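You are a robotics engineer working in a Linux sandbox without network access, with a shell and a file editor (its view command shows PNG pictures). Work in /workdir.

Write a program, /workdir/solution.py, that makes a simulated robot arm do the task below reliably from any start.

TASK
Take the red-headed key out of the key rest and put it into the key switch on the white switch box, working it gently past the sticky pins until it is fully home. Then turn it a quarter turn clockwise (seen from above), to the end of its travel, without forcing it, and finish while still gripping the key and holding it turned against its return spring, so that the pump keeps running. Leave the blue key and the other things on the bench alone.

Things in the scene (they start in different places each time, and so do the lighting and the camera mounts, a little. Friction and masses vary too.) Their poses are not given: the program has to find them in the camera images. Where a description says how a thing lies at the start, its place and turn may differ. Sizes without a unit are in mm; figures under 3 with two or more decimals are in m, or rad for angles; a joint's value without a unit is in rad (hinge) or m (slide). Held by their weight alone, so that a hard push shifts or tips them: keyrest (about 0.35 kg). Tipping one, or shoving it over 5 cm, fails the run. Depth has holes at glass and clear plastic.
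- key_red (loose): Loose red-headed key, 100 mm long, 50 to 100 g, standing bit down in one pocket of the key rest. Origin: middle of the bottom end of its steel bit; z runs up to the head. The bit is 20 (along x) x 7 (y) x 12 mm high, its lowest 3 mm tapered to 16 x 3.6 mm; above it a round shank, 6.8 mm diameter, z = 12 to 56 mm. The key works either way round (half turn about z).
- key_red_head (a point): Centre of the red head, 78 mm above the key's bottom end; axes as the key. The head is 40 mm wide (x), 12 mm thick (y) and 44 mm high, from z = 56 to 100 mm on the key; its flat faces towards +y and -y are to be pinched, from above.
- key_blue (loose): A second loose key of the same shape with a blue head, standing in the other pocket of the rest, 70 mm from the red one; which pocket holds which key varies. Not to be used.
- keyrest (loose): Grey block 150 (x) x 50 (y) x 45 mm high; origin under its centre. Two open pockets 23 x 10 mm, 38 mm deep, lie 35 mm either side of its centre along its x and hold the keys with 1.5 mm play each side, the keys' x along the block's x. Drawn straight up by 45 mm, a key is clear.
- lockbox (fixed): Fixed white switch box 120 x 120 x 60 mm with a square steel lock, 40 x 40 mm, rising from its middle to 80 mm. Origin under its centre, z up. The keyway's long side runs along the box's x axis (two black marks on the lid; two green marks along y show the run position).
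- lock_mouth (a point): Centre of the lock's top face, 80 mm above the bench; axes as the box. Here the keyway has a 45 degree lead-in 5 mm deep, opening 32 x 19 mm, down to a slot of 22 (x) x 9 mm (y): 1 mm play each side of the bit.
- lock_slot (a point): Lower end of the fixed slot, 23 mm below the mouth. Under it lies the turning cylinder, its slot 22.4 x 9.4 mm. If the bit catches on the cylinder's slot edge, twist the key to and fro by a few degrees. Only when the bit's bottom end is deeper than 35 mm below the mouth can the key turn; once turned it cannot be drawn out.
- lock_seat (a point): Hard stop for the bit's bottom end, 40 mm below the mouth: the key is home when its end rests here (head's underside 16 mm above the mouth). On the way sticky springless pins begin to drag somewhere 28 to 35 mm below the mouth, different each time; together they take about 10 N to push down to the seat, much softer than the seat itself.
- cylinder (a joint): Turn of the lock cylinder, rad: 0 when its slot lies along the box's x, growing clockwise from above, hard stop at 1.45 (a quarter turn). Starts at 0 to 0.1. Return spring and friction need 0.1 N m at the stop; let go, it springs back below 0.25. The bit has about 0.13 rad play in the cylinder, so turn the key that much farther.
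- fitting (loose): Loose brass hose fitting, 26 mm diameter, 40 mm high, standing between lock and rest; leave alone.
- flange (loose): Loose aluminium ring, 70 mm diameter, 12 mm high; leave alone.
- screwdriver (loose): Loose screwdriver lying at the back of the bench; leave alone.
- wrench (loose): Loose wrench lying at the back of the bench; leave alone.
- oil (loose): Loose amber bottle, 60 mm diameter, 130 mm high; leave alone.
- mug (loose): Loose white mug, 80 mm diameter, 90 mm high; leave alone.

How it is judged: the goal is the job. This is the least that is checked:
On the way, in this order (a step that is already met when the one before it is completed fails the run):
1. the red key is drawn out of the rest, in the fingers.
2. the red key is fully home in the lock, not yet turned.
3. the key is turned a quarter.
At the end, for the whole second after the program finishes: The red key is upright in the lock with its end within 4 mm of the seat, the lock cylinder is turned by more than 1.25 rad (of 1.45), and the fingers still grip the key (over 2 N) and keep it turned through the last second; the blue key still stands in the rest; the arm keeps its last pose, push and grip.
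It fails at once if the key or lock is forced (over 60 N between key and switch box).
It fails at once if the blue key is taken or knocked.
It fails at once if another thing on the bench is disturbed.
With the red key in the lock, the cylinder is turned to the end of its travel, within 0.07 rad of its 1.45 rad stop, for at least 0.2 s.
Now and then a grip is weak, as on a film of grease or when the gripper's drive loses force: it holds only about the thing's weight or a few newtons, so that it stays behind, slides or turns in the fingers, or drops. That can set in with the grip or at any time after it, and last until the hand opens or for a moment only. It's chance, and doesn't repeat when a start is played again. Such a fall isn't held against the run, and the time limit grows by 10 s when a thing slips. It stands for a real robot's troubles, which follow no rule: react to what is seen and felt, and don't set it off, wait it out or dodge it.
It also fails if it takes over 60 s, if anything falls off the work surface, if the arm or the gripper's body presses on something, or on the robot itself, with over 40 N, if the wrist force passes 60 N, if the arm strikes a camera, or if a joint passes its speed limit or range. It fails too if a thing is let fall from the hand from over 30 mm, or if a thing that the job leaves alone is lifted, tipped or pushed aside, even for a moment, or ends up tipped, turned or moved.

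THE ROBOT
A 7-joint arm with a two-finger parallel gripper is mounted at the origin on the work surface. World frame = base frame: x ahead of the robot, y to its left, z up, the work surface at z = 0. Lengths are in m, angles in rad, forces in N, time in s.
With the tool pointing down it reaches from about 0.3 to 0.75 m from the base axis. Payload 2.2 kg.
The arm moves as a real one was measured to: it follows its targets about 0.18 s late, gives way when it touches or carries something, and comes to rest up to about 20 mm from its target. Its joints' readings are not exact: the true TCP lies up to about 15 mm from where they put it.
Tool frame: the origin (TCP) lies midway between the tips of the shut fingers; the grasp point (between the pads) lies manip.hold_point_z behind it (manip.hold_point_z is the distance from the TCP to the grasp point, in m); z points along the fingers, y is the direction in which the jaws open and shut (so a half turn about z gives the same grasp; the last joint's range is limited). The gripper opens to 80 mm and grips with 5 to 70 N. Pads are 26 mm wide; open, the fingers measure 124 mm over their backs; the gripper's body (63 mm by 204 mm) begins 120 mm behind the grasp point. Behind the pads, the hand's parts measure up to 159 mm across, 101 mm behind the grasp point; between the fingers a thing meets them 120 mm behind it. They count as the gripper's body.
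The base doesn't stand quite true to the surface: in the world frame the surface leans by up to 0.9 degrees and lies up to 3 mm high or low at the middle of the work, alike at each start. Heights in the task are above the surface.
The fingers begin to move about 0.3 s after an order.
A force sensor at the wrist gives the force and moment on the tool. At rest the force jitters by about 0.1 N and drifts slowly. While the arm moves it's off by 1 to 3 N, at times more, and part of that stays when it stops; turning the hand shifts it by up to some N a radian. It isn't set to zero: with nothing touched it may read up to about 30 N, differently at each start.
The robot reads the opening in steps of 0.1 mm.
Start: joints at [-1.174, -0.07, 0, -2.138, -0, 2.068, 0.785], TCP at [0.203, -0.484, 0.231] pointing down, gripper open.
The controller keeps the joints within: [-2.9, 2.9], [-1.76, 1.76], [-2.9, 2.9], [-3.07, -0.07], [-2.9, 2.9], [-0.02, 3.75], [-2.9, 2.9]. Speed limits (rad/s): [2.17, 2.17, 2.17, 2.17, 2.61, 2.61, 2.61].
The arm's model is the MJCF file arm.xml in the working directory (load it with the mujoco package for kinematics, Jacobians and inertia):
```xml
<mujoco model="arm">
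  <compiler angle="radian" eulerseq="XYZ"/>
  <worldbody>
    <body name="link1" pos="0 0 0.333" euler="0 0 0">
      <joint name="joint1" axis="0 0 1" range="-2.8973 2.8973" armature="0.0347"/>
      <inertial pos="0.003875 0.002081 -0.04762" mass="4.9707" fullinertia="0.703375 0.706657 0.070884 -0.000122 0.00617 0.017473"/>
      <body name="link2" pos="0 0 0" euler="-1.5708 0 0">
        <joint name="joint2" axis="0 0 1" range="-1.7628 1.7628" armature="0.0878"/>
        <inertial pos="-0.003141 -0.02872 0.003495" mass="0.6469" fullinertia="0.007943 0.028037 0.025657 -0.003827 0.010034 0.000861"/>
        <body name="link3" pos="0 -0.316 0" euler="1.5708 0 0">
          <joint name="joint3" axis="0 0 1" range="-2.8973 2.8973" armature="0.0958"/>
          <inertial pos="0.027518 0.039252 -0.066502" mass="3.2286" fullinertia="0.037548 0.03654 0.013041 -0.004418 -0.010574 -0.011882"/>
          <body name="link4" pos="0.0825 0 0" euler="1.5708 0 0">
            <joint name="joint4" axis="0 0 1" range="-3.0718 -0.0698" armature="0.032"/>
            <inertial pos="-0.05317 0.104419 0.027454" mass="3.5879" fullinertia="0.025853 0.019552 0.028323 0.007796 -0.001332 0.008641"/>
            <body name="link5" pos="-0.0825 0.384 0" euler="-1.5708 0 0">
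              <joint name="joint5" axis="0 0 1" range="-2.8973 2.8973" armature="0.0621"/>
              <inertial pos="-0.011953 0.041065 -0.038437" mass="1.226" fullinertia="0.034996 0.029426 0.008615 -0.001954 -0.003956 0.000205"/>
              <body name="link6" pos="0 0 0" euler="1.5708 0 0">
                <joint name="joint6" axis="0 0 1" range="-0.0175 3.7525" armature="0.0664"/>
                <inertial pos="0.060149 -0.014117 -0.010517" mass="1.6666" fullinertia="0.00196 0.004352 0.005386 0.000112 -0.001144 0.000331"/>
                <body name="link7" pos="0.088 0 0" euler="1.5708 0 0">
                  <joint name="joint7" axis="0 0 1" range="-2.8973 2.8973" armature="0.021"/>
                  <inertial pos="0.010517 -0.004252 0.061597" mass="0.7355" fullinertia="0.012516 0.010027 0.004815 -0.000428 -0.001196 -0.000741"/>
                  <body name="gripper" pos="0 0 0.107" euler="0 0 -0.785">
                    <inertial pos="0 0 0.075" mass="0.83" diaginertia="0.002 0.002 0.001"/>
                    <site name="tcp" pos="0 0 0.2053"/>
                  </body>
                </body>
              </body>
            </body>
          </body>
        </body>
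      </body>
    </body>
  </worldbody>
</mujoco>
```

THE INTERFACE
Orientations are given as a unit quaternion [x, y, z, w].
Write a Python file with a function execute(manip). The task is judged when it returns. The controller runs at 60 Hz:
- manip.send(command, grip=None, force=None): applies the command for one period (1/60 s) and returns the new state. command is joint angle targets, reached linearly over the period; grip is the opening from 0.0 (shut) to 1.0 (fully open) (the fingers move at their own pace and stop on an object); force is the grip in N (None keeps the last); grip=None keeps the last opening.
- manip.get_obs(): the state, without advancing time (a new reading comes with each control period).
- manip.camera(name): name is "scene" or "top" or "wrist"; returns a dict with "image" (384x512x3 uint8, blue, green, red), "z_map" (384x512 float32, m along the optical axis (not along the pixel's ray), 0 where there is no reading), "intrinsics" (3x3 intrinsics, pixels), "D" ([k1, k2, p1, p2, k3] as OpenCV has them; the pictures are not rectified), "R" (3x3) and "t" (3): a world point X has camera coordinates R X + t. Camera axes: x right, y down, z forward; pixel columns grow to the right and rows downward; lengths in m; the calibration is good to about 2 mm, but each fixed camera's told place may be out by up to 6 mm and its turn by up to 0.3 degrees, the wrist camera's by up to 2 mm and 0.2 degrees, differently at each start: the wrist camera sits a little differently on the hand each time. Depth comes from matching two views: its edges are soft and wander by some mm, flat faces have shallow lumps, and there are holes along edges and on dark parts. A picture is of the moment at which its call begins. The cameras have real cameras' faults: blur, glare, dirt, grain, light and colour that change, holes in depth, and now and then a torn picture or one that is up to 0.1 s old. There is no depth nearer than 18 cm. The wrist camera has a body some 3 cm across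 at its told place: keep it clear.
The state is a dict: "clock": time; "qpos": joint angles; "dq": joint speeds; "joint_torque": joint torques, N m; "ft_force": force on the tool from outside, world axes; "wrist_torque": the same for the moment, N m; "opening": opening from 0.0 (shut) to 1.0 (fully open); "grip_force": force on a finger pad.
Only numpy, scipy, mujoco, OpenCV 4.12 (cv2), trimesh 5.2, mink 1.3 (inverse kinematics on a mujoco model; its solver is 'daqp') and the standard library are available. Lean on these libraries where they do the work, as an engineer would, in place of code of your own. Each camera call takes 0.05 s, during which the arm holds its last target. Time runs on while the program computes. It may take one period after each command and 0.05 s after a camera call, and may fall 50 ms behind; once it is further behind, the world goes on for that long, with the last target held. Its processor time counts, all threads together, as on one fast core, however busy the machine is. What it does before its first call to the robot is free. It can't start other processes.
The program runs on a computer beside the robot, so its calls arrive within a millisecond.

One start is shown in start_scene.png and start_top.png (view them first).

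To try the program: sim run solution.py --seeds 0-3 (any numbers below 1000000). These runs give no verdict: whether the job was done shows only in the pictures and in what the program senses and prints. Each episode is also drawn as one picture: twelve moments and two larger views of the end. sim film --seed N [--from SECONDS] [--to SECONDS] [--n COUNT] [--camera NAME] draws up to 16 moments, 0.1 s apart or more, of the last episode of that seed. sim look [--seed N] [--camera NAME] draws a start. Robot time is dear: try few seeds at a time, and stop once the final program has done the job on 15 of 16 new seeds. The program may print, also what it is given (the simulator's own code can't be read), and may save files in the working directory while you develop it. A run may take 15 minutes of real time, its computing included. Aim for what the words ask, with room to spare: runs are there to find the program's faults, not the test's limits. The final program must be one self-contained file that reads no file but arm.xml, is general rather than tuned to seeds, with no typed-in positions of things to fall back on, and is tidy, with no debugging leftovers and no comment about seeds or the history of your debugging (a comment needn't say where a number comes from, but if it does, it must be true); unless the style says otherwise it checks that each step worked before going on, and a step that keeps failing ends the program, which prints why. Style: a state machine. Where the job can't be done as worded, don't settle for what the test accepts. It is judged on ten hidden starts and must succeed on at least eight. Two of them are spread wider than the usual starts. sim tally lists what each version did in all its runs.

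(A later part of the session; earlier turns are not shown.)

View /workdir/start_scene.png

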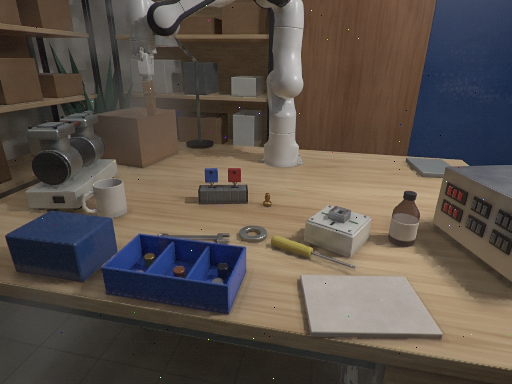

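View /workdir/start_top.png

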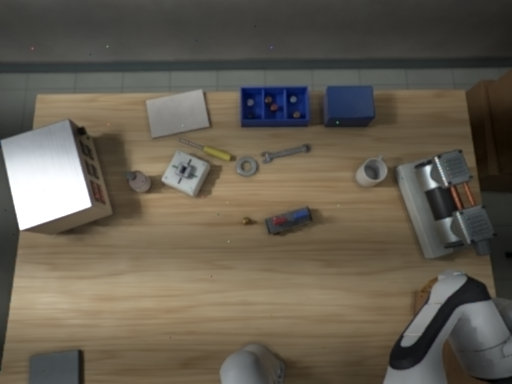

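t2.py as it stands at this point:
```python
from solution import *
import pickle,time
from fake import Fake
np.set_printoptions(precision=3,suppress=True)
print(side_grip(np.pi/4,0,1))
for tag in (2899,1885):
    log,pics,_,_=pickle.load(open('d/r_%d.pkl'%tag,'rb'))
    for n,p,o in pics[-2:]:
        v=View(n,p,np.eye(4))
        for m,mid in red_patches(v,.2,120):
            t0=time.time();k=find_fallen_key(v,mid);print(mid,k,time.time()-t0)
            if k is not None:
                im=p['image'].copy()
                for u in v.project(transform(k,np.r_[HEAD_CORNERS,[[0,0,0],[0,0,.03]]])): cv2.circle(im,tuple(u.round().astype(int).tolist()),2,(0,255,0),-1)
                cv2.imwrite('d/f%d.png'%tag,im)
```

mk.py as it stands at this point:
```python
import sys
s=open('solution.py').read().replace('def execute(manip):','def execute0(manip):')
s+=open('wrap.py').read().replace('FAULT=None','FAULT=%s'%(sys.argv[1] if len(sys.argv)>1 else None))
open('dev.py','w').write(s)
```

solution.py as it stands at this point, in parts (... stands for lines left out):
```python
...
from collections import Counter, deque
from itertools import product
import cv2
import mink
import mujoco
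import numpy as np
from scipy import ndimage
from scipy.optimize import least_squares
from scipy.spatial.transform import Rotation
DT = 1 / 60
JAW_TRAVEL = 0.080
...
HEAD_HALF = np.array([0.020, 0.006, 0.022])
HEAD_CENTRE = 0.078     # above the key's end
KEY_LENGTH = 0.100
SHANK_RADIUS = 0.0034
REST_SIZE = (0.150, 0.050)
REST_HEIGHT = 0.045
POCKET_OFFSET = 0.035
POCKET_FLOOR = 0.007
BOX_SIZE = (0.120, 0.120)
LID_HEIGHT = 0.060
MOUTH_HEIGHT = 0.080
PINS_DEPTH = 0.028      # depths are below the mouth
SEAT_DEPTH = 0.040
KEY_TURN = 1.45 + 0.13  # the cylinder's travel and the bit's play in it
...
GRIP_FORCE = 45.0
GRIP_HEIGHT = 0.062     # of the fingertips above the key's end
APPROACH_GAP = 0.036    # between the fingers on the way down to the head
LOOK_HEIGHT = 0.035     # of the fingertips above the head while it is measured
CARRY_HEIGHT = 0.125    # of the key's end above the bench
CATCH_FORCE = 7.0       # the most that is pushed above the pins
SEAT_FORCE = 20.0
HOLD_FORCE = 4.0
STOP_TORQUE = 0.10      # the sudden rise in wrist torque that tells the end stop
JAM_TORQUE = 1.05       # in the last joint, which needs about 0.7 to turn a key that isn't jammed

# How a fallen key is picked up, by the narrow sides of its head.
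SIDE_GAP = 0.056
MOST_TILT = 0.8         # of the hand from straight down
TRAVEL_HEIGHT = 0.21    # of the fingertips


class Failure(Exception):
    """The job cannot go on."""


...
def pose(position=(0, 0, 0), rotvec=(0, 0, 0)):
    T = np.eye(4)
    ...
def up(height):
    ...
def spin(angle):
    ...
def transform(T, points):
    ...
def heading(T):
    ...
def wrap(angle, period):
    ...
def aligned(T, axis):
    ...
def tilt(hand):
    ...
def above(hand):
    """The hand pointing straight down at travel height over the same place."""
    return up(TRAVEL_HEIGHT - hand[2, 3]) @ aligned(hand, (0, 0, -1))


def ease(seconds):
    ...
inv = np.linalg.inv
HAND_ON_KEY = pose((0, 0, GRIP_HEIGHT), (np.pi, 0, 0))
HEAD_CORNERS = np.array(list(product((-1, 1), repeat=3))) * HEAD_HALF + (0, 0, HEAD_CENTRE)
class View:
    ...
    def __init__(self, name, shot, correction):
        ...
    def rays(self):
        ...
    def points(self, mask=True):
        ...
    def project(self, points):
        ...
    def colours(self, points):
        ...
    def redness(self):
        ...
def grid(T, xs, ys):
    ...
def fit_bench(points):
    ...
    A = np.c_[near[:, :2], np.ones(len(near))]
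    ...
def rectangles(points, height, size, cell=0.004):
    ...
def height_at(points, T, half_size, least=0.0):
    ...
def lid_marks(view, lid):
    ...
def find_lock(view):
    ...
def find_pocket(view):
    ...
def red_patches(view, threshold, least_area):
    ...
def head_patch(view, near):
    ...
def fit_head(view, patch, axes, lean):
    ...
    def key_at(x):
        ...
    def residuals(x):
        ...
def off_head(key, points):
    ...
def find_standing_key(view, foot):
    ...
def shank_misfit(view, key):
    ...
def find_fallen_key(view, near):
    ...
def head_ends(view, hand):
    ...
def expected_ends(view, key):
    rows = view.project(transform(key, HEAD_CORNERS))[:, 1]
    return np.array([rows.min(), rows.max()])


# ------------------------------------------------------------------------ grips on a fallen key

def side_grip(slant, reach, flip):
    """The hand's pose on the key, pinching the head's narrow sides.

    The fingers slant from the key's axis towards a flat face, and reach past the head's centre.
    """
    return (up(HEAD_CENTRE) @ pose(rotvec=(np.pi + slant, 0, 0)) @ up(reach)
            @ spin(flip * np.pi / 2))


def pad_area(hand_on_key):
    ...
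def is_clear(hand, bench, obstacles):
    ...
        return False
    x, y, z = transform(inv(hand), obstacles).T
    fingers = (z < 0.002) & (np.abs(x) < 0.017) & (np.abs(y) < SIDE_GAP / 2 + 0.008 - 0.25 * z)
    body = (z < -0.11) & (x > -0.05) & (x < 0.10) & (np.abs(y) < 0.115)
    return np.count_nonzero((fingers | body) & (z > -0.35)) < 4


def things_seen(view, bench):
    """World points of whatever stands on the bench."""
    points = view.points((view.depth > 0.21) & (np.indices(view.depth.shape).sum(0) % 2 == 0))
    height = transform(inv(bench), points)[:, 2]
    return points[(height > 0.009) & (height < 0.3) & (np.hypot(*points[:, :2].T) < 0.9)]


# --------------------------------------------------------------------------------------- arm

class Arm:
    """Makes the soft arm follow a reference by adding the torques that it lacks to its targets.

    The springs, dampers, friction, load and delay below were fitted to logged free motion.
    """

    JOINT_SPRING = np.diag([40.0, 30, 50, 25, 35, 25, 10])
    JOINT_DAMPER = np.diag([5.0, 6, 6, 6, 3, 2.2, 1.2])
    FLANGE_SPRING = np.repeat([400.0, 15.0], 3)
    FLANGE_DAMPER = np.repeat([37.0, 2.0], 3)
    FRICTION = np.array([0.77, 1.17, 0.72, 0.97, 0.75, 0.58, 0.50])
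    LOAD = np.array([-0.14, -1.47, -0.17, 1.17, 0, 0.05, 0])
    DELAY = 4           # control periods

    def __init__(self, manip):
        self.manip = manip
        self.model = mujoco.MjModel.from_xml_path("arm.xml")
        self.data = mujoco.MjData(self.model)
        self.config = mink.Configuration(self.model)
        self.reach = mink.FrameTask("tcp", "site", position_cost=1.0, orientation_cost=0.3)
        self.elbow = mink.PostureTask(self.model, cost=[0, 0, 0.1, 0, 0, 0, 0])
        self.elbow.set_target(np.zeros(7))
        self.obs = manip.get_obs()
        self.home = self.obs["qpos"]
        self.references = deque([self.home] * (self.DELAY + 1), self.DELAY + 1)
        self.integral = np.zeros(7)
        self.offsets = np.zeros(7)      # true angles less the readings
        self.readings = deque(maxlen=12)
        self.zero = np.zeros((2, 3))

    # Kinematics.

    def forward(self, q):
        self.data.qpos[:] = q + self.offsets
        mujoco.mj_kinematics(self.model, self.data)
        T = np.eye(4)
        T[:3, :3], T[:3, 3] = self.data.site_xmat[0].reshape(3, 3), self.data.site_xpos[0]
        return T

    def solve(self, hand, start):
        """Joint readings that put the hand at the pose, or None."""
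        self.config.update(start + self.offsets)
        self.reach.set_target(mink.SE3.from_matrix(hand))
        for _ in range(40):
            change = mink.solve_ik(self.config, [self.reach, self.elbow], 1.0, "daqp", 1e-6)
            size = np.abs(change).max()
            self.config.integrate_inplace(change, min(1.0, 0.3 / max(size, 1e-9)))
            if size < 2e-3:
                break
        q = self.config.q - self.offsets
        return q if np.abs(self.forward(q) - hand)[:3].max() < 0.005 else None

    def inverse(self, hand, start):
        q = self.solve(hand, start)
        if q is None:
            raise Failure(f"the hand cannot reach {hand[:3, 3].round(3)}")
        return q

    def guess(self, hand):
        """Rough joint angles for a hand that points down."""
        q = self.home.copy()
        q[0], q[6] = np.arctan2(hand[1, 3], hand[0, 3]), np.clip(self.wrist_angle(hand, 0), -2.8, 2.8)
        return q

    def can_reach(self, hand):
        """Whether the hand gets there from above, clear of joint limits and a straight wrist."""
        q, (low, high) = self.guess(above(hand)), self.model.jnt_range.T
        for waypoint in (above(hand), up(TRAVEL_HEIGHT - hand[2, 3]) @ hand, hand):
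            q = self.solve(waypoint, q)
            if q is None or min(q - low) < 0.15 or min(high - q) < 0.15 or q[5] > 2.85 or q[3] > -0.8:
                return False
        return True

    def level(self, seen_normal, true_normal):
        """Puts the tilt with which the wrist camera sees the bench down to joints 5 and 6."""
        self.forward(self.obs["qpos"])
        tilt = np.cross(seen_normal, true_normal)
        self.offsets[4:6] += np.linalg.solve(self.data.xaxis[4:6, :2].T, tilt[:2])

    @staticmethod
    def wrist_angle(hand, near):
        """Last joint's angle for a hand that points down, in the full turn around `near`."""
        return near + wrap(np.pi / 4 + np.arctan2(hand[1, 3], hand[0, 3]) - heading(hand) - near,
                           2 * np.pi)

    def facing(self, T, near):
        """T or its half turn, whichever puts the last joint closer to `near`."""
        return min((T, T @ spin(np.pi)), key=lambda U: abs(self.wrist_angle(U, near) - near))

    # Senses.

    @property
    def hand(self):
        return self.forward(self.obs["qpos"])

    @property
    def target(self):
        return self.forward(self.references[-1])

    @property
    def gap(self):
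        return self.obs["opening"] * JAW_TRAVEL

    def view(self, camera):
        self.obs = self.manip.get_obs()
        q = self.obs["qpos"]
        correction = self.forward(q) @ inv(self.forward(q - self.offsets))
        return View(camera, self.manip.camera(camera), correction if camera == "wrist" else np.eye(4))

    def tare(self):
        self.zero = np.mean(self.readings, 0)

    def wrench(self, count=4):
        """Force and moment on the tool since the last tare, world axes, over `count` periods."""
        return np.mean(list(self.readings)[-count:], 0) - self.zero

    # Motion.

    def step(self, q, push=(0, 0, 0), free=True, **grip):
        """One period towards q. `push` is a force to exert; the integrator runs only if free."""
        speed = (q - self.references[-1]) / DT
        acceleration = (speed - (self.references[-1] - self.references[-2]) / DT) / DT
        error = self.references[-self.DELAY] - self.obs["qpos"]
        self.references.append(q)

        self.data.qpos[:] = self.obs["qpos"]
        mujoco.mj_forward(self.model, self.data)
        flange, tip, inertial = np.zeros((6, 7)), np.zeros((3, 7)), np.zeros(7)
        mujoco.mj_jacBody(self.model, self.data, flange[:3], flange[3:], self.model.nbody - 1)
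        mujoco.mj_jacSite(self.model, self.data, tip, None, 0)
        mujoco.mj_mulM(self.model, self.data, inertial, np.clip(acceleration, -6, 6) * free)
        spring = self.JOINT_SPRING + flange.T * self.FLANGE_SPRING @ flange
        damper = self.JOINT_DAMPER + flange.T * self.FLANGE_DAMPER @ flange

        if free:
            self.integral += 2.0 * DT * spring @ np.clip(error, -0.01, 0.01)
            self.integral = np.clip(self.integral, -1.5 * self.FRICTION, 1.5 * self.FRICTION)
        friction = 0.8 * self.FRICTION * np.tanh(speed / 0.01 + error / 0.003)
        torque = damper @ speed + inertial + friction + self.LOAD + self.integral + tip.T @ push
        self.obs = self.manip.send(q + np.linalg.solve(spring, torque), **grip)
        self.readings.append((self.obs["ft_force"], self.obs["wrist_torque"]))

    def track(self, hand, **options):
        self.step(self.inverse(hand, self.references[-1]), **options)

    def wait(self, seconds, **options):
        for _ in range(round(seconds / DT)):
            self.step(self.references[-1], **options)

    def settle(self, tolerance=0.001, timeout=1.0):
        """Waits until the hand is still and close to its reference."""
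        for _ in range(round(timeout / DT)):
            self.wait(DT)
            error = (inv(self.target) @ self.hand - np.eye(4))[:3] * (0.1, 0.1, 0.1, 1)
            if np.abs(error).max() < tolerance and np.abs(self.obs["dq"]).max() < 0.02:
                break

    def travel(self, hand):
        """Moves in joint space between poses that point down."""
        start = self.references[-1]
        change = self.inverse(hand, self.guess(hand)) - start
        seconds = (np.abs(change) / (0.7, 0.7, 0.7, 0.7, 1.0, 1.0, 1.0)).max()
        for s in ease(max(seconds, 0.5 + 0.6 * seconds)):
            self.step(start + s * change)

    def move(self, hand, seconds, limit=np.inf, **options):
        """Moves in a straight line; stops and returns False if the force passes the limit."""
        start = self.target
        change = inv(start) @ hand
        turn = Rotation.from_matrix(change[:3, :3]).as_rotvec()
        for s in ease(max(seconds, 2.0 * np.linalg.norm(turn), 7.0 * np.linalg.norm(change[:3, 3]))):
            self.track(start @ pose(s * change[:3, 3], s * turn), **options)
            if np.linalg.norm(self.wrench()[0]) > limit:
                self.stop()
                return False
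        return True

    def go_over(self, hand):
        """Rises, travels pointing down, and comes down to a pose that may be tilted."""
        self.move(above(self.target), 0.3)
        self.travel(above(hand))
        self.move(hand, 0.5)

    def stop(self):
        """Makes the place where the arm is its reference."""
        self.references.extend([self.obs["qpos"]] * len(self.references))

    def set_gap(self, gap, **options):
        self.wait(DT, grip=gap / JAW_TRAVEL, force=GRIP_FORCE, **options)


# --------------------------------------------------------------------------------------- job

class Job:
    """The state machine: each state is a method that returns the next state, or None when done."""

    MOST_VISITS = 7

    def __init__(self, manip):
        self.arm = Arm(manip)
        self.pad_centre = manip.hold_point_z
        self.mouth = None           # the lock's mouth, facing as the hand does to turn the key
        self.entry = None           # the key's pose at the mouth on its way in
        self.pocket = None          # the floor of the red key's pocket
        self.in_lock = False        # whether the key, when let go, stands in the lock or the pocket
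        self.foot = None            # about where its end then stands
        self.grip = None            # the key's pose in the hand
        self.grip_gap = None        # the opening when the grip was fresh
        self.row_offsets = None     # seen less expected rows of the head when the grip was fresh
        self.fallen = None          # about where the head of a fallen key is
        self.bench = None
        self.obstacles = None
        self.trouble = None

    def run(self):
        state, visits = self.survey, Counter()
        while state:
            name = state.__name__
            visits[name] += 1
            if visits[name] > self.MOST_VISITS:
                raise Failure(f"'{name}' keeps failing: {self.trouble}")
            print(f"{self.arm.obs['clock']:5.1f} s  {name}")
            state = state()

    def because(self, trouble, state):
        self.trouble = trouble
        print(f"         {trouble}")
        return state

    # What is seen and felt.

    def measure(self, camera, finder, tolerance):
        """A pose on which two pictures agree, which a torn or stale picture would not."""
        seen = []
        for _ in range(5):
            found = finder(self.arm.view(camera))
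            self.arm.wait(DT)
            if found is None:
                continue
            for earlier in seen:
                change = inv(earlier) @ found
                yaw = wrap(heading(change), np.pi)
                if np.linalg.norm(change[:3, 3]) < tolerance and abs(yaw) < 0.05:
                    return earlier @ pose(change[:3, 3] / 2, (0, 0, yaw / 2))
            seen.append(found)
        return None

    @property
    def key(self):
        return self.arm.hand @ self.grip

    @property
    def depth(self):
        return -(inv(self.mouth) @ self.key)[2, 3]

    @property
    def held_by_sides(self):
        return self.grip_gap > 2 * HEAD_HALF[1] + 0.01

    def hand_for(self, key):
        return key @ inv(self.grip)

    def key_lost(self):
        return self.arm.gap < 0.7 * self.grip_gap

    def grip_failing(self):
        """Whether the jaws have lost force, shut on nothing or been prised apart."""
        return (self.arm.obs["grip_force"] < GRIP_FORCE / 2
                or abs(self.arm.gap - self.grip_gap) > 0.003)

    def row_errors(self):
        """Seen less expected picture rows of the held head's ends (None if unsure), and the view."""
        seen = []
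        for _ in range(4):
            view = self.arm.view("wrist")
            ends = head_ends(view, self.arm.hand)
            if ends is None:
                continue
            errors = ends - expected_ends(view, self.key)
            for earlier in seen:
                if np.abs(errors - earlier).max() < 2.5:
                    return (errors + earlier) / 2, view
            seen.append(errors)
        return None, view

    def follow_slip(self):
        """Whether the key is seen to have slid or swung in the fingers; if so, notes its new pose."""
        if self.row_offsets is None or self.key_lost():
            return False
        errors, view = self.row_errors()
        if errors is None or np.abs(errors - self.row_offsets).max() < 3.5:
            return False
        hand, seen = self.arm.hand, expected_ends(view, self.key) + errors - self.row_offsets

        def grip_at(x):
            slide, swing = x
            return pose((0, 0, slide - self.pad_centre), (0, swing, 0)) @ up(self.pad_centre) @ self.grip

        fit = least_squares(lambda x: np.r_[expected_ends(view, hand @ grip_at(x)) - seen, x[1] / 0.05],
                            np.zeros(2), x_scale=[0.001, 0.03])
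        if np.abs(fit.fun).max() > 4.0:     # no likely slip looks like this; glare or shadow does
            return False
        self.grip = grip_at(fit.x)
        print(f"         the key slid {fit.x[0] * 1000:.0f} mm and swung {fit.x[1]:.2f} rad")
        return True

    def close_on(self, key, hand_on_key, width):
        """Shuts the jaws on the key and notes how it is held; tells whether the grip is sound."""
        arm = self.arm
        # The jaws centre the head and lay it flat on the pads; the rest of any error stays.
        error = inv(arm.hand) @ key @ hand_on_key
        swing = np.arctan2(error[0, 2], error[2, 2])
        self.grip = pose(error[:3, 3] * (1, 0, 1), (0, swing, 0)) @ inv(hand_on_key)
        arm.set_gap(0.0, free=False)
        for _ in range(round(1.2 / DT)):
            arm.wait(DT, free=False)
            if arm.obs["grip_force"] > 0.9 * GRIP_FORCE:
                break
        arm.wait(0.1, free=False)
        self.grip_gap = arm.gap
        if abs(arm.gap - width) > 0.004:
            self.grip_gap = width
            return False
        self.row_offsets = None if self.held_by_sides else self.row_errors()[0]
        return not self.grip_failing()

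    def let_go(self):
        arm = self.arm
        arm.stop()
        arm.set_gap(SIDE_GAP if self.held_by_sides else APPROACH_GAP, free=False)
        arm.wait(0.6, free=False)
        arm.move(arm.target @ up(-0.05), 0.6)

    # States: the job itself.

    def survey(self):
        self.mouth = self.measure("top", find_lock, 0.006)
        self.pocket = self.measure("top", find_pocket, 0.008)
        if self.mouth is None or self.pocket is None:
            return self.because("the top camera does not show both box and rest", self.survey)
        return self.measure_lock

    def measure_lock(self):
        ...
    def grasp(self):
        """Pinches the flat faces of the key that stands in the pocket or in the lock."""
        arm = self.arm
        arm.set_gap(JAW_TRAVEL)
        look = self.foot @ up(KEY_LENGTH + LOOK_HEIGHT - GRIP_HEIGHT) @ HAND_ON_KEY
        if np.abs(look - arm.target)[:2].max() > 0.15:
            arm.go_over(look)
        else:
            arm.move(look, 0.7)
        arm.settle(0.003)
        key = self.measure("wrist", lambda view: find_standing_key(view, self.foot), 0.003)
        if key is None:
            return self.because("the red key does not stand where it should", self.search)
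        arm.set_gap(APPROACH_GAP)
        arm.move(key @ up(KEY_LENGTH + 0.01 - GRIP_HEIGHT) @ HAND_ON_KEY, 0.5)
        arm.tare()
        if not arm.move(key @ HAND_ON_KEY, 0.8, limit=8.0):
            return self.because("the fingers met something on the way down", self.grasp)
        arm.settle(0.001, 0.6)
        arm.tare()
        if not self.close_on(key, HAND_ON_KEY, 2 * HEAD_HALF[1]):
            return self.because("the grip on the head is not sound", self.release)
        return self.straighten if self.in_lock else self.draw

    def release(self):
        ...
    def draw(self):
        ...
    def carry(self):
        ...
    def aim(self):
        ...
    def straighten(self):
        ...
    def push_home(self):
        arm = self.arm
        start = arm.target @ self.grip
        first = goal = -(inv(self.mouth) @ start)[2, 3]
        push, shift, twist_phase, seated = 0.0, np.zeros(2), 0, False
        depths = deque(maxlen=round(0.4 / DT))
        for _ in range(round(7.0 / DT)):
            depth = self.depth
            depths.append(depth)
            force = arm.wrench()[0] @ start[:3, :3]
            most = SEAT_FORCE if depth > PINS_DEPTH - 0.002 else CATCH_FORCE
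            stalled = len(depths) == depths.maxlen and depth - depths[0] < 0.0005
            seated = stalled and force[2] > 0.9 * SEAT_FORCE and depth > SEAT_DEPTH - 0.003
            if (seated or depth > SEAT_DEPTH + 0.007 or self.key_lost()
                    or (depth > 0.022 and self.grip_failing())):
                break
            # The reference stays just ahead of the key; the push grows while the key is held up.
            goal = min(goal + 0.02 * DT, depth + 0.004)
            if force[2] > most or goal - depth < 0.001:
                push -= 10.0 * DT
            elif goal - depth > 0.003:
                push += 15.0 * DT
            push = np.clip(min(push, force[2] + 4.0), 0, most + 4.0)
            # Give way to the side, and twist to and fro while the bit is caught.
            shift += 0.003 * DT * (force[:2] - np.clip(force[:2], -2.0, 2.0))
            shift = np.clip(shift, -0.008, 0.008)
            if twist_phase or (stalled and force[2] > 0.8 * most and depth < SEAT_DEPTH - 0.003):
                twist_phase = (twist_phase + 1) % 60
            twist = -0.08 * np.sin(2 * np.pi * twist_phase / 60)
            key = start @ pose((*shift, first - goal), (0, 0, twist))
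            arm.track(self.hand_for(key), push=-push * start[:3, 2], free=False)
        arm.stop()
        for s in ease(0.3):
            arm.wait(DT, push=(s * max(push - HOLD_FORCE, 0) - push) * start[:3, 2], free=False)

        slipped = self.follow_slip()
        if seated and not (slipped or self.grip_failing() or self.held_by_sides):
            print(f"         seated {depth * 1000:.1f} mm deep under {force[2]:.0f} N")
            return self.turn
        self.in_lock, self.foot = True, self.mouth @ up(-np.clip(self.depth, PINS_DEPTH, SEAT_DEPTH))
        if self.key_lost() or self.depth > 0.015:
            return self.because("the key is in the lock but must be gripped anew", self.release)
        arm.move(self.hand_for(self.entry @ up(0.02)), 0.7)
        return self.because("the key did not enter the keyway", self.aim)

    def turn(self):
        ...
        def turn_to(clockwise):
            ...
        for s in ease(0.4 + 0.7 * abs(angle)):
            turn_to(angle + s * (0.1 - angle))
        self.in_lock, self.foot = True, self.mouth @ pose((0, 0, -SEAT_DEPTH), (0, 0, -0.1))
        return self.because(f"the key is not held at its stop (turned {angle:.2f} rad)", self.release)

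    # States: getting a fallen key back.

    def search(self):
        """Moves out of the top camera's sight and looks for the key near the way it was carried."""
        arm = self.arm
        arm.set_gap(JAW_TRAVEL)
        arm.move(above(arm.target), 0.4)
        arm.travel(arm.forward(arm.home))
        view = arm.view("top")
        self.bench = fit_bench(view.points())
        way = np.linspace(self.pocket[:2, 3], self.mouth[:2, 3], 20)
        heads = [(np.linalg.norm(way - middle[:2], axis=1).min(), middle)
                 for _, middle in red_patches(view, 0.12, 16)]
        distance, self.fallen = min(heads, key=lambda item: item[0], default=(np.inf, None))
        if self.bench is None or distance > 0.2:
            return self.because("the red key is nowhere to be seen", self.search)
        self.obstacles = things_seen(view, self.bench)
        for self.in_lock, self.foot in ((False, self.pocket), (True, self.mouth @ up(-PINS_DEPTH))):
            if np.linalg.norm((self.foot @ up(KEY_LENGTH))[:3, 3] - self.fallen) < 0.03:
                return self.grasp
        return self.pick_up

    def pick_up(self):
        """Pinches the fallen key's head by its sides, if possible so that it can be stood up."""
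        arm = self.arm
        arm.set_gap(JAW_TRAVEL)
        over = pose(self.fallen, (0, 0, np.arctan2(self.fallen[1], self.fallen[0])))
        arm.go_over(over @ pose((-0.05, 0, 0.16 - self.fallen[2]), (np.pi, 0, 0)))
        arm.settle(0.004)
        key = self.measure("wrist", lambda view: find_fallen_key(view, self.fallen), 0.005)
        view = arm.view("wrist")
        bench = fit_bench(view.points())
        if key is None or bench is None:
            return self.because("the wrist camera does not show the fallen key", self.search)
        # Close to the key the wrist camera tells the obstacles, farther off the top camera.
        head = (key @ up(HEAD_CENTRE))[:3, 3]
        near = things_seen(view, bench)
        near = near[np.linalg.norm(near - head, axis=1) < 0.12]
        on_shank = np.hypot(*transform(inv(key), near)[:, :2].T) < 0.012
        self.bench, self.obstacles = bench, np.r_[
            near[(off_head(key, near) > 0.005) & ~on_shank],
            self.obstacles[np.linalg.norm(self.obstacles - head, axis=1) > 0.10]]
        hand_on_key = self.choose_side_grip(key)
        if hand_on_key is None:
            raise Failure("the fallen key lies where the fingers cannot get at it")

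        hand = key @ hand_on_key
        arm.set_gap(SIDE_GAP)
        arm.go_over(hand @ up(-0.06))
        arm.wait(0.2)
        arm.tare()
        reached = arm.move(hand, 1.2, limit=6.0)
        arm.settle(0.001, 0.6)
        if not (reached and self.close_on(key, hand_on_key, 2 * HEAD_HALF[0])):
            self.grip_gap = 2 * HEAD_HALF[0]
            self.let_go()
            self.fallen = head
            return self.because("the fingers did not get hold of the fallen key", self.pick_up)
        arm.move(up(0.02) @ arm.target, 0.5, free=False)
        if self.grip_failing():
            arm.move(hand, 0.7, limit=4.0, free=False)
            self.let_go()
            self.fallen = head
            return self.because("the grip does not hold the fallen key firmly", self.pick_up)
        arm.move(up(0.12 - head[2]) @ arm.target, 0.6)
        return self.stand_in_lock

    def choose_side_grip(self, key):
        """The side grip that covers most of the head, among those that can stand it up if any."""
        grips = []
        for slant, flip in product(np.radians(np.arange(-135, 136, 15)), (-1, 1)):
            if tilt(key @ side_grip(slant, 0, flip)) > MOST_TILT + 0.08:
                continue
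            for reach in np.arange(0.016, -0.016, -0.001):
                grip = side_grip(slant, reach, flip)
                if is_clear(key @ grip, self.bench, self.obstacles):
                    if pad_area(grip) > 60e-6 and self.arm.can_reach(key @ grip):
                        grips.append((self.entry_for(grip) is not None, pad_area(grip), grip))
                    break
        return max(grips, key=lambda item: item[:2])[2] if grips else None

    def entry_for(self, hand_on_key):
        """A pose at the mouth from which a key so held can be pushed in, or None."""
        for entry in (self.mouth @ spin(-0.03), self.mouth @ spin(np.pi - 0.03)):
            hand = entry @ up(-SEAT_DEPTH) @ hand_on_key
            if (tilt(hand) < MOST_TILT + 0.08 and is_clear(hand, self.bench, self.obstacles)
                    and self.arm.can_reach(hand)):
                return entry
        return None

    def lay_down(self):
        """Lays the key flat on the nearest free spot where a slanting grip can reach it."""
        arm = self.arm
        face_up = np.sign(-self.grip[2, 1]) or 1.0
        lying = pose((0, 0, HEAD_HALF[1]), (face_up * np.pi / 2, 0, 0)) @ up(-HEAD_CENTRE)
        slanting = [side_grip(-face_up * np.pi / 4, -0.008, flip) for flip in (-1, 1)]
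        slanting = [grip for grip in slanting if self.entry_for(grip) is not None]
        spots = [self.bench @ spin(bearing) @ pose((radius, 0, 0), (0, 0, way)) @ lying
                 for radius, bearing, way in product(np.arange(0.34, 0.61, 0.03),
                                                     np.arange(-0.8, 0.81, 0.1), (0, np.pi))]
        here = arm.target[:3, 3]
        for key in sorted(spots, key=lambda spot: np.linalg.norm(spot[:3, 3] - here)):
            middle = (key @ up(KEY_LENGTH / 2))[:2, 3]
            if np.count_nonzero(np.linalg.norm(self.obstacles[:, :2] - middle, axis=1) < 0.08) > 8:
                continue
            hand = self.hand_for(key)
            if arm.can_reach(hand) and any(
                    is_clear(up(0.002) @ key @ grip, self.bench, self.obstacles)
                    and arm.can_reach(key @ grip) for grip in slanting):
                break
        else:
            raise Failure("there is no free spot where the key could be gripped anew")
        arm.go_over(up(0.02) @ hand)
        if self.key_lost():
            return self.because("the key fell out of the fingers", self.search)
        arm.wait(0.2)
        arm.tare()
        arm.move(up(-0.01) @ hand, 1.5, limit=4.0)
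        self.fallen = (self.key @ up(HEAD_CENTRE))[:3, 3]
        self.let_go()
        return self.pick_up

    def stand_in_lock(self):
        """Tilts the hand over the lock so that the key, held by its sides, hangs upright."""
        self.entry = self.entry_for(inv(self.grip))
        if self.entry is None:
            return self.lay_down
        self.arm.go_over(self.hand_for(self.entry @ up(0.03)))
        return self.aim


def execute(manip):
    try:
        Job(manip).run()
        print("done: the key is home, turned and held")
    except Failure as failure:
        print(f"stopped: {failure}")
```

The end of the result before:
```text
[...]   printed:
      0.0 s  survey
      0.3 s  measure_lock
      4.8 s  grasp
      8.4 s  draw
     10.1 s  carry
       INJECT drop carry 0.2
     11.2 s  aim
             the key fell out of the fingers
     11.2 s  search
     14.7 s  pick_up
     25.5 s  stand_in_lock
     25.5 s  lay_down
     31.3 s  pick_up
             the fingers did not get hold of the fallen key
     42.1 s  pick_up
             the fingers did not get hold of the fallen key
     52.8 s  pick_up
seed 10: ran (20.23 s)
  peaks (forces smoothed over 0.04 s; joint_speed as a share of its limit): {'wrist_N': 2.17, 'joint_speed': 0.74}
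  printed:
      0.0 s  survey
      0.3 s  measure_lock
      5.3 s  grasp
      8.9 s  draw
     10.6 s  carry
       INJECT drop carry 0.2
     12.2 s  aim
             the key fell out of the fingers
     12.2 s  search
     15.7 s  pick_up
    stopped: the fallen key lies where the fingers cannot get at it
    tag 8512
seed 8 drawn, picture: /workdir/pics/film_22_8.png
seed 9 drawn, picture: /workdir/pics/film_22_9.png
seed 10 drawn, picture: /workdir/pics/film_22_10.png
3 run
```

```bash
cd /workdir; grep -c '' solution.py; grep -E '^\s*(def|class) ' solution.py | sort | uniq -d; cat > t2.py <<'E'
from solution import *
import pickle,time,sys
np.set_printoptions(precision=3,suppress=True)
ims=[]
for tag in sys.argv[1:]:
    log,pics,_,_=pickle.load(open('d/r_%s.pkl'%tag,'rb'))
    for n,p,o in [x for x in pics if x[0]=='wrist'][-1:]:
        v=View(n,p,np.eye(4))
        for m,mid in red_patches(v,.2,120):
            t0=time.time();k=find_fallen_key(v,mid);print(mid,k,time.time()-t0)
            im=p['image'].copy()
            if k is not None:
                for u in v.project(transform(k,np.r_[HEAD_CORNERS,[[0,0,0],[0,0,.03]]])): cv2.circle(im,tuple(u.round().astype(int).tolist()),2,(0,255,0),-1)
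            ims.append(im);break
cv2.imwrite('d/a.png',np.hstack(ims))
E
python t2.py 2899 8512
```

View /workdir/d/a.png

View /workdir/pics/film_22_9.png

```text
1062
    def __init__(self, manip):
[ 0.593 -0.183  0.087] [[ 0.952 -0.017  0.304  0.57 ]
 [ 0.305  0.043 -0.951 -0.109]
 [ 0.003  0.999  0.046  0.077]
 [ 0.     0.     0.     1.   ]] 0.08102178573608398
[ 0.577 -0.034  0.054] [[ 0.051  0.938  0.344  0.551]
 [-0.189  0.347 -0.919  0.036]
 [-0.981 -0.019  0.195  0.019]
 [ 0.     0.     0.     1.   ]] 0.06799554824829102
```

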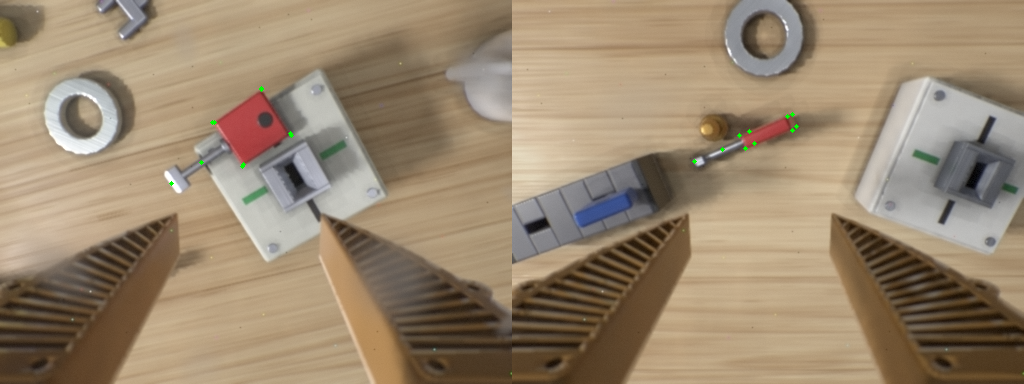

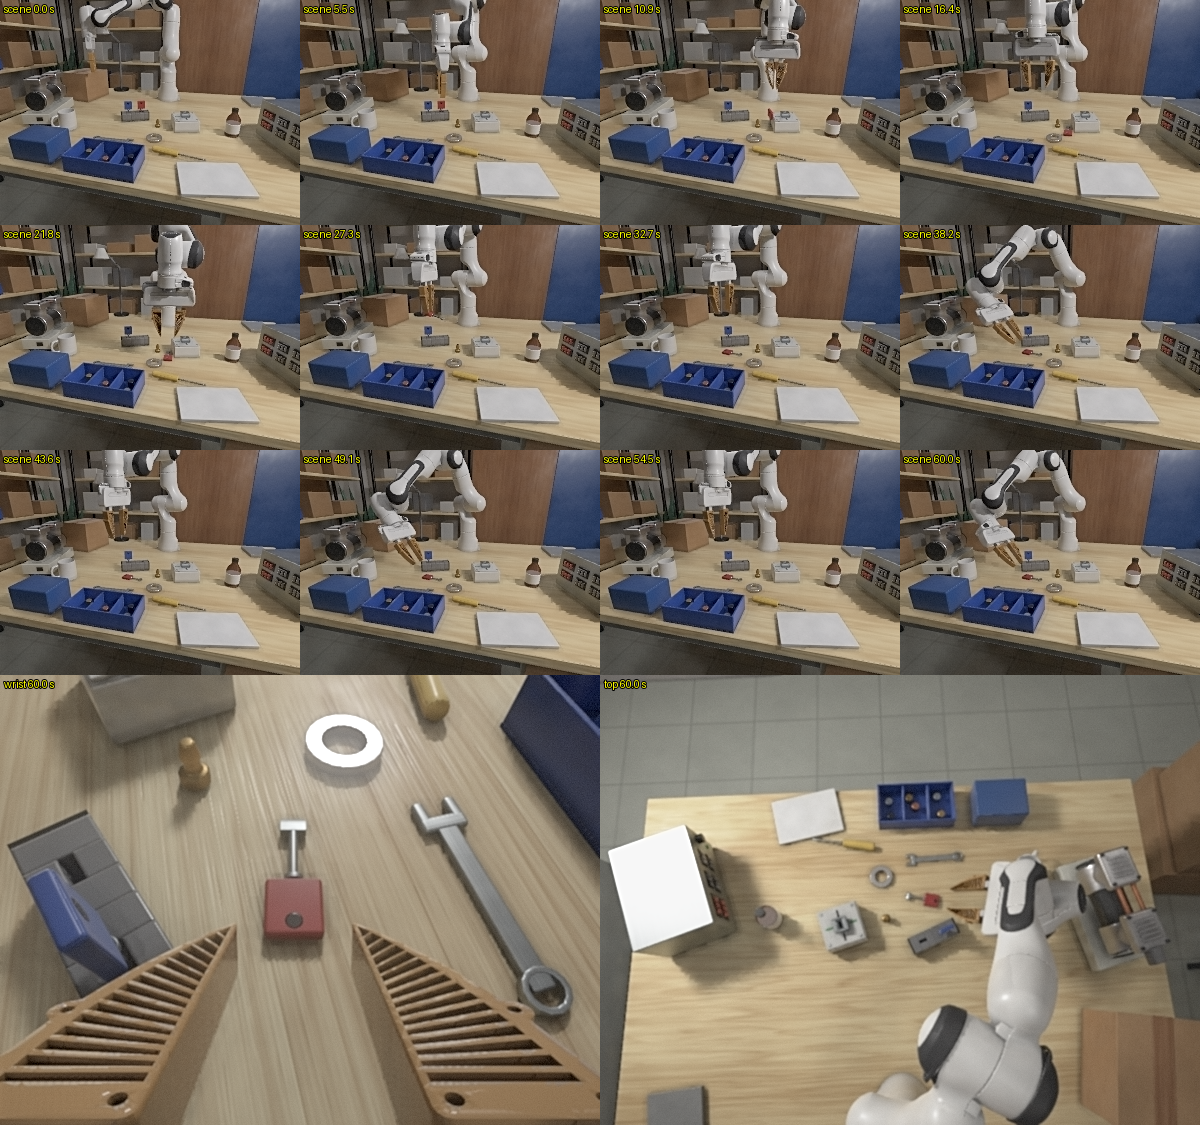

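```bash
cd /workdir; ls -la d/r_1885.pkl; sim film --seed 9 --from 38.4 --to 41.8 --n 12 --camera wrist
```

```text
-rw-r--r-- 1 agent agent 23730435 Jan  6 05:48 d/r_1885.pkl
picture: /workdir/pics/part_0_9.png
```

View /workdir/pics/part_0_9.png

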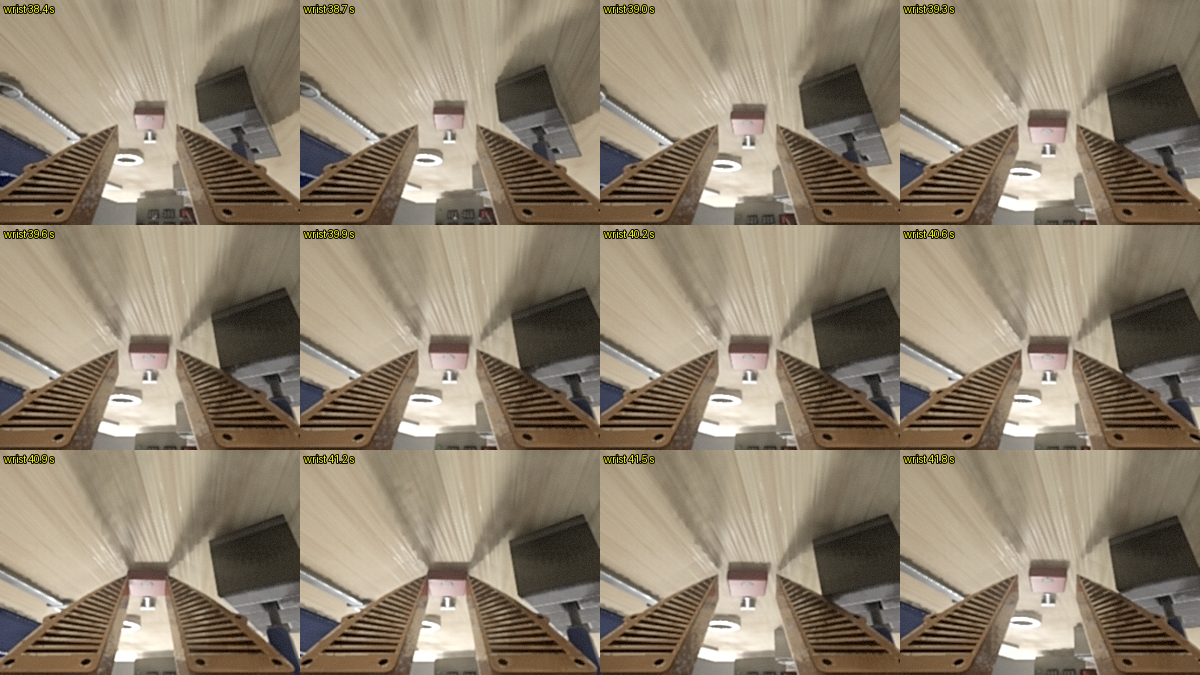

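```bash
cd /workdir; python - <<'E'
s=open('solution.py').read()
def R(a,b,n=1):
    global s
    assert s.count(a)==n,(s.count(a),a)
    s=s.replace(a,b)
def between(a,b,new):
    global s
    i=s.index(a);j=s.index(b,i) if b else len(s);s=s[:i]+new+s[j:]
between("# How a fallen key","TRAVEL_HEIGHT",'''# How a fallen key is picked up.
PAD_HALF_WIDTH = 0.013
SPARE_GAP = 0.018       # between the open fingers, beyond the head's size
MOST_TILT = 0.88        # of the hand from straight down
''')
between("def side_grip","def things_seen",'''def slanting_grip(quarters, slant, reach):
    """The hand's pose on the key: on the head's flat faces for even `quarters`, else on its sides.

    The fingers slant from the key's axis about the jaws' axis, and reach past the head's centre.
    """
    return (up(HEAD_CENTRE) @ spin(quarters * np.pi / 2) @ pose(rotvec=(0, np.pi + slant, 0))
            @ up(reach))


def width_in_jaws(hand_on_key):
    return 2 * np.abs(hand_on_key[:3, 1]) @ HEAD_HALF


def pad_area(hand_on_key):
    """Area of the head that a pad covers."""
    inside = (np.indices((12, 8, 12)).reshape(3, -1).T + 0.5) / (6, 4, 6) - 1
    x, _, z = transform(inv(hand_on_key) @ up(HEAD_CENTRE), inside * HEAD_HALF).T
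    share = np.mean((np.abs(x) < PAD_HALF_WIDTH) & (z < 0))
    return share * np.prod(2 * HEAD_HALF) / width_in_jaws(hand_on_key)


def is_clear(key, hand_on_key, bench, obstacles):
    """Whether the hand, open around the key, stays off the bench and the obstacle points."""
    hand, half_gap = key @ hand_on_key, (width_in_jaws(hand_on_key) + SPARE_GAP) / 2
    tips = np.array(list(product((-PAD_HALF_WIDTH, PAD_HALF_WIDTH), (-half_gap, half_gap), (0,))))
    if transform(inv(bench) @ hand, tips)[:, 2].min() < 0.002:
        return False
    x, y, z = transform(inv(hand), obstacles).T
    fingers = (z < 0.002) & (np.abs(x) < 0.017) & (np.abs(y) < half_gap + 0.008 - 0.25 * z)
    body = (z < -0.11) & (x > -0.05) & (x < 0.10) & (np.abs(y) < 0.115)
    return np.count_nonzero((fingers | body) & (z > -0.35)) < 4


''')
between("    @property\n    def held_by_sides","    def hand_for","")
R('''        self.grip_gap = None  ''','''        self.aslant = False         # whether it is held as it was picked up after a fall
        self.grip_gap = None  ''')
R('''        self.fallen = None          # about where the head of a fallen key is
        self.bench = None
        self.obstacles = None
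''','''        self.red_spot = None        # about where the head of a fallen key is
        self.fallen = None          # the pose of a fallen key
        self.bench = None
        self.obstacles = None       # points on the things that stand on the bench
''')
R("def close_on(self, key, hand_on_key, width):","def close_on(self, key, hand_on_key):")
between("        self.grip_gap = arm.gap\n","    # States: the job",'''        self.grip_gap = arm.gap
        self.row_offsets = None if self.aslant else self.row_errors()[0]
        squeeze = width_in_jaws(hand_on_key) - arm.gap
        return -0.003 < squeeze < 0.008 and not self.grip_failing()

    def let_go(self):
        arm = self.arm
        arm.stop()
        arm.set_gap(width_in_jaws(inv(self.grip)) + SPARE_GAP, free=False)
        arm.wait(0.6, free=False)
        arm.move(arm.target @ up(-0.05), 0.6)
        self.aslant = False

''')
R("self.close_on(key, HAND_ON_KEY, 2 * HEAD_HALF[1])","self.close_on(key, HAND_ON_KEY)")
R("or self.held_by_sides","or self.aslant")
R('''does not show both box and rest", self.survey)
''','''does not show both box and rest", self.survey)
        self.bench = self.pocket @ up(-POCKET_FLOOR)
        self.obstacles = things_seen(self.arm.view("top"), self.bench)
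''')
R("if np.abs(look - arm.target)[:2].max() > 0.15:","if np.abs(look - arm.target)[:2].max() > 0.3 or np.abs(look - arm.target)[:2, 3].max() > 0.03:")
between("    def search(self):","def execute",'''    def search(self):
        """Looks for the red head near the way along which the key was carried."""
        self.aslant = False
        self.arm.set_gap(JAW_TRAVEL)
        self.arm.move(above(self.arm.target), 1.2)      # meanwhile the key comes to rest
        way = np.linspace(self.pocket[:2, 3], self.mouth[:2, 3], 20)
        spots = [(np.linalg.norm(way - middle[:2], axis=1).min(), middle)
                 for camera in ("top", "scene")
                 for _, middle in red_patches(self.arm.view(camera), 0.15, 25) if middle[2] < 0.17]
        distance, self.red_spot = min(spots, key=lambda spot: spot[0], default=(np.inf, None))
        if distance > 0.2:
            return self.because("the red key is nowhere to be seen", self.stand_aside)
        return self.inspect

    def stand_aside(self):
        """Takes the arm out of the fixed cameras' sight."""
        self.arm.go_over(self.arm.forward(self.arm.home))
        return self.search

    def inspect(self):
        """Measures the fallen key and what stands close to it."""
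        arm = self.arm
        x, y, _ = self.red_spot
        look = arm.facing(pose((x, y, 0.19), (0, 0, np.arctan2(y, x))), arm.obs["qpos"][6])
        arm.go_over(look @ pose((-0.05, 0, 0), (np.pi, 0, 0)))
        arm.settle(0.004)
        key = self.measure("wrist", lambda view: find_fallen_key(view, self.red_spot), 0.005)
        view = arm.view("wrist")
        bench = fit_bench(view.points())
        if key is None or bench is None:
            return self.because("the wrist camera does not show the fallen key", self.stand_aside)
        for hole, in_lock in ((self.pocket, False), (self.mouth @ up(-PINS_DEPTH), True)):
            x, y, z = (inv(hole) @ key)[:3, 3]
            if key[2, 2] > 0.93 and np.hypot(x, y) < 0.02 and z < 0.025:
                self.foot, self.in_lock = hole @ up(z), in_lock
                return self.grasp
        head = (key @ up(HEAD_CENTRE))[:3, 3]
        near = things_seen(view, bench)
        on_key = (off_head(key, near) < 0.005) | (np.hypot(*transform(inv(key), near)[:, :2].T) < 0.013)
        near = near[~on_key & (np.linalg.norm(near - head, axis=1) < 0.12)]
        far = self.obstacles[np.linalg.norm(self.obstacles - head, axis=1) > 0.10]
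        self.fallen, self.bench, self.obstacles = key, bench, np.r_[near, far]
        return self.pick_up

    def pick_up(self):
        arm = self.arm
        hand_on_key = self.best_grip(self.fallen)
        if hand_on_key is None:
            raise Failure("the fallen key lies where the fingers cannot get at it")
        hand = self.fallen @ hand_on_key
        self.grip, self.aslant = inv(hand_on_key), True
        self.red_spot = (self.fallen @ up(HEAD_CENTRE))[:3, 3]
        arm.set_gap(width_in_jaws(hand_on_key) + SPARE_GAP)
        arm.go_over(hand @ up(-0.06))
        arm.wait(0.2)
        arm.tare()
        if arm.move(hand, 1.1, limit=6.0):
            arm.settle(0.001, 0.4)
            if self.close_on(self.fallen, hand_on_key):
                arm.move(up(0.015) @ hand, 0.4, free=False)
                if not self.grip_failing():
                    arm.move(up(0.12 - self.red_spot[2]) @ hand, 0.6)
                    return self.stand_in_lock
                arm.move(hand, 0.6, limit=4.0, free=False)
        self.let_go()
        return self.because("the fingers did not get a firm hold of the fallen key", self.inspect)

    def best_grip(self, key):
        """The best grip on the key where it lies, or None.

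        One that can stand the key in the lock comes first, then a wide hold and little travel.
        """
        arm, grips = self.arm, []
        for quarters, slant in product(range(4), np.radians(np.arange(-135, 136, 15))):
            if tilt(key @ slanting_grip(quarters, slant, 0)) > MOST_TILT:
                continue
            deepest_first = (slanting_grip(quarters, slant, reach)
                             for reach in np.arange(0.016, -0.016, -0.001))
            grip = next((g for g in deepest_first if is_clear(key, g, self.bench, self.obstacles)), None)
            if grip is not None and pad_area(grip) > 60e-6 and arm.can_reach(key @ grip):
                wrist_travel = abs(arm.wrist_angle(key @ grip, 0) - arm.obs["qpos"][6])
                merit = np.log(pad_area(grip)) - 0.2 * wrist_travel - tilt(key @ grip)
                grips.append((self.entry_for(grip) is not None, merit, grip))
        return max(grips, key=lambda item: item[:2])[2] if grips else None

    def entry_for(self, hand_on_key):
        """A pose at the mouth from which a key so held can be pushed in, or None."""
        entries = []
        for entry in (self.mouth @ spin(-0.03), self.mouth @ spin(np.pi - 0.03)):
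            key = entry @ up(-SEAT_DEPTH)
            hand = key @ hand_on_key
            if (tilt(hand) < MOST_TILT and is_clear(key, hand_on_key, self.bench, self.obstacles)
                    and self.arm.can_reach(hand)):
                entries.append((abs(self.arm.wrist_angle(hand, 0) - self.arm.obs["qpos"][6]), entry))
        return min(entries, key=lambda item: item[0])[1] if entries else None

    def stand_in_lock(self):
        """Tilts the hand over the lock so that the key hangs upright."""
        self.entry = self.entry_for(inv(self.grip))
        if self.entry is None:
            return self.lay_down
        self.arm.go_over(self.hand_for(self.entry @ up(0.03)))
        return self.aim

    def lay_down(self):
        """Lays the key on the nearest free spot from which it can be taken and stood up."""
        arm = self.arm
        # The key lies on the side of its head that the jaws leave free and that now faces down.
        upward = -np.round(self.grip[2, :2] / np.abs(self.grip[2, :2]).max() * 0.51)
        lying = (pose((0, 0, np.abs(upward) @ HEAD_HALF[:2]), (np.pi / 2, 0, 0))
                 @ spin(np.arctan2(upward[0], upward[1])) @ up(-HEAD_CENTRE))
        spots = [self.bench @ inv(spin(heading(self.bench))) @ pose(-self.bench[:3, 3] * (1, 1, 0))
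                 @ spin(bearing) @ pose((radius, 0, 0), (0, 0, way)) @ lying
                 for radius, bearing, way in product(np.arange(0.34, 0.61, 0.03),
                                                     np.arange(-0.8, 0.81, 0.1), (0, np.pi))]
        here = arm.target[:3, 3]
        for key in sorted(spots, key=lambda spot: np.linalg.norm(spot[:3, 3] - here)):
            distances = np.linalg.norm(self.obstacles - (key @ up(HEAD_CENTRE))[:3, 3], axis=1)
            if np.count_nonzero(distances < 0.1) < 8 and arm.can_reach(self.hand_for(key)):
                grip = self.best_grip(key)
                if grip is not None and self.entry_for(grip) is not None:
                    break
        else:
            raise Failure("there is no free spot where the key could be gripped anew")
        arm.go_over(up(0.02) @ self.hand_for(key))
        if self.key_lost():
            return self.because("the key fell out of the fingers", self.search)
        arm.wait(0.2)
        arm.tare()
        arm.move(up(-0.008) @ self.hand_for(key), 1.2, limit=4.0)
        # Once let go, the key settles flat where the bench has stopped it.
        shift = self.key[:3, 3] - key[:3, 3]
        self.fallen = pose(shift) @ key
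        self.bench = up(shift[2]) @ self.bench
        self.let_go()
        return self.pick_up


''')
R("self.bench = self.pocket @ up(-POCKET_FLOOR)\n        self.obstacles = things_seen(self.arm.view(\"top\"), self.bench)",
  "view = self.arm.view(\"top\")\n        self.bench = fit_bench(view.points())\n        self.obstacles = things_seen(view, self.bench)")
R('''self.bench @ inv(spin(heading(self.bench))) @ pose(-self.bench[:3, 3] * (1, 1, 0))
                 @ spin(bearing)''','''self.bench @ spin(bearing)''')
R('''        upward = -np.round(self.grip[2, :2] / np.abs(self.grip[2, :2]).max() * 0.51)
''','''        upward = -np.sign(self.grip[2, :2]) * (np.abs(self.grip[1, :2]) < 0.5)
''')
R('''        shift = self.key[:3, 3] - key[:3, 3]
''','''        shift = transform(self.key, HEAD_CORNERS).mean(0) - transform(key, HEAD_CORNERS).mean(0)
''')
R('''        self.move(above(self.target), 0.3)
        self.travel(above(hand))
        self.move(hand, 0.5)
''','''        if np.abs(self.target - above(hand))[:2].max() > 0.1:
            self.move(above(self.target), 0.3)
            self.travel(above(hand))
        self.move(hand, 0.5)
''' if 0 else '''        self.move(above(self.target), 0.2)
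        self.travel(above(hand))
        self.move(hand, 0.3)
''')
R("2.0 * np.linalg.norm(turn), 7.0 *","1.6 * np.linalg.norm(turn), 6.0 *")
open('solution.py','w').write(s)
E
python mk.py "[('drop','carry',0.2,0.4)]"; sim run dev.py --seeds 9-12
```

```text
seed 9: ran (16.17 s, 0.21 s of it while the program computed)
  peaks (forces smoothed over 0.04 s; joint_speed as a share of its limit): {'wrist_N': 2.18, 'joint_speed': 0.72}
  printed:
      0.0 s  survey
      0.3 s  measure_lock
      4.8 s  grasp
      8.4 s  draw
     10.2 s  carry
       INJECT drop carry 0.2
     11.3 s  aim
             the key fell out of the fingers
     11.3 s  search
     12.6 s  inspect
     14.2 s  pick_up
    stopped: the fallen key lies where the fingers cannot get at it
    tag 1885
seed 10: ran (44.84 s, 9.04 s of it while the program computed)
  peaks (forces smoothed over 0.04 s; joint_speed as a share of its limit): {'wrist_N': 3.21, 'joint_speed': 0.74}
  printed:
      0.0 s  survey
      0.3 s  measure_lock
      5.3 s  grasp
      8.9 s  draw
             the grip does not hold the key firmly
     10.6 s  release
     11.8 s  grasp
     15.4 s  draw
             the grip does not hold the key firmly
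     17.1 s  release
     18.4 s  grasp
     21.9 s  draw
     23.7 s  carry
       INJECT drop carry 0.2
     25.3 s  aim
             the key fell out of the fingers
     25.3 s  search
     26.6 s  inspect
     28.2 s  pick_up
     34.0 s  stand_in_lock
     34.0 s  lay_down
    stopped: there is no free spot where the key could be gripped anew
    tag 8512
seed 11: ran (76.72 s, 0.47 s of it while the program computed)
  peaks (forces smoothed over 0.04 s; joint_speed as a share of its limit): {'wrist_N': 39.3, 'joint_speed': 1.0}
  printed:
      0.0 s  survey
      0.3 s  measure_lock
      3.5 s  grasp
      7.1 s  draw
      8.8 s  carry
       INJECT drop carry 0.2
     10.6 s  aim
             the key fell out of the fingers
     10.6 s  search
     11.8 s  inspect
     13.8 s  pick_up
             the fingers did not get a firm hold of the fallen key
     20.6 s  inspect
     23.1 s  pick_up
             the fingers did not get a firm hold of the fallen key
     30.2 s  inspect
     33.2 s  pick_up
             the fingers did not get a firm hold of the fallen key
     39.7 s  inspect
     42.8 s  pick_up
     48.3 s  stand_in_lock
     48.3 s  lay_down
     53.3 s  pick_up
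             the fingers did not get a firm hold of the fallen key
     59.7 s  inspect
     63.1 s  pick_up
             the fingers did not get a firm hold of the fallen key
     69.4 s  inspect
     72.3 s  pick_up
    stopped: the hand cannot reach [ 0.624 -0.15   0.065]
    tag 2245
seed 12: ran (15.66 s, 0.06 s of it while the program computed)
  peaks (forces smoothed over 0.04 s; joint_speed as a share of its limit): {'wrist_N': 2.56, 'joint_speed': 0.73}
  printed:
      0.0 s  survey
      0.3 s  measure_lock
      4.2 s  grasp
      7.8 s  draw
      9.5 s  carry
       INJECT drop carry 0.2
     10.7 s  aim
             the key fell out of the fingers
     10.7 s  search
     12.0 s  inspect
     13.8 s  pick_up
    stopped: the fallen key lies where the fingers cannot get at it
    tag 6929
seed 9 drawn, picture: /workdir/pics/film_26_9.png
seed 10 drawn, picture: /workdir/pics/film_26_10.png
seed 11 drawn, picture: /workdir/pics/film_26_11.png
seed 12 drawn, picture: /workdir/pics/film_26_12.png
4 run
```

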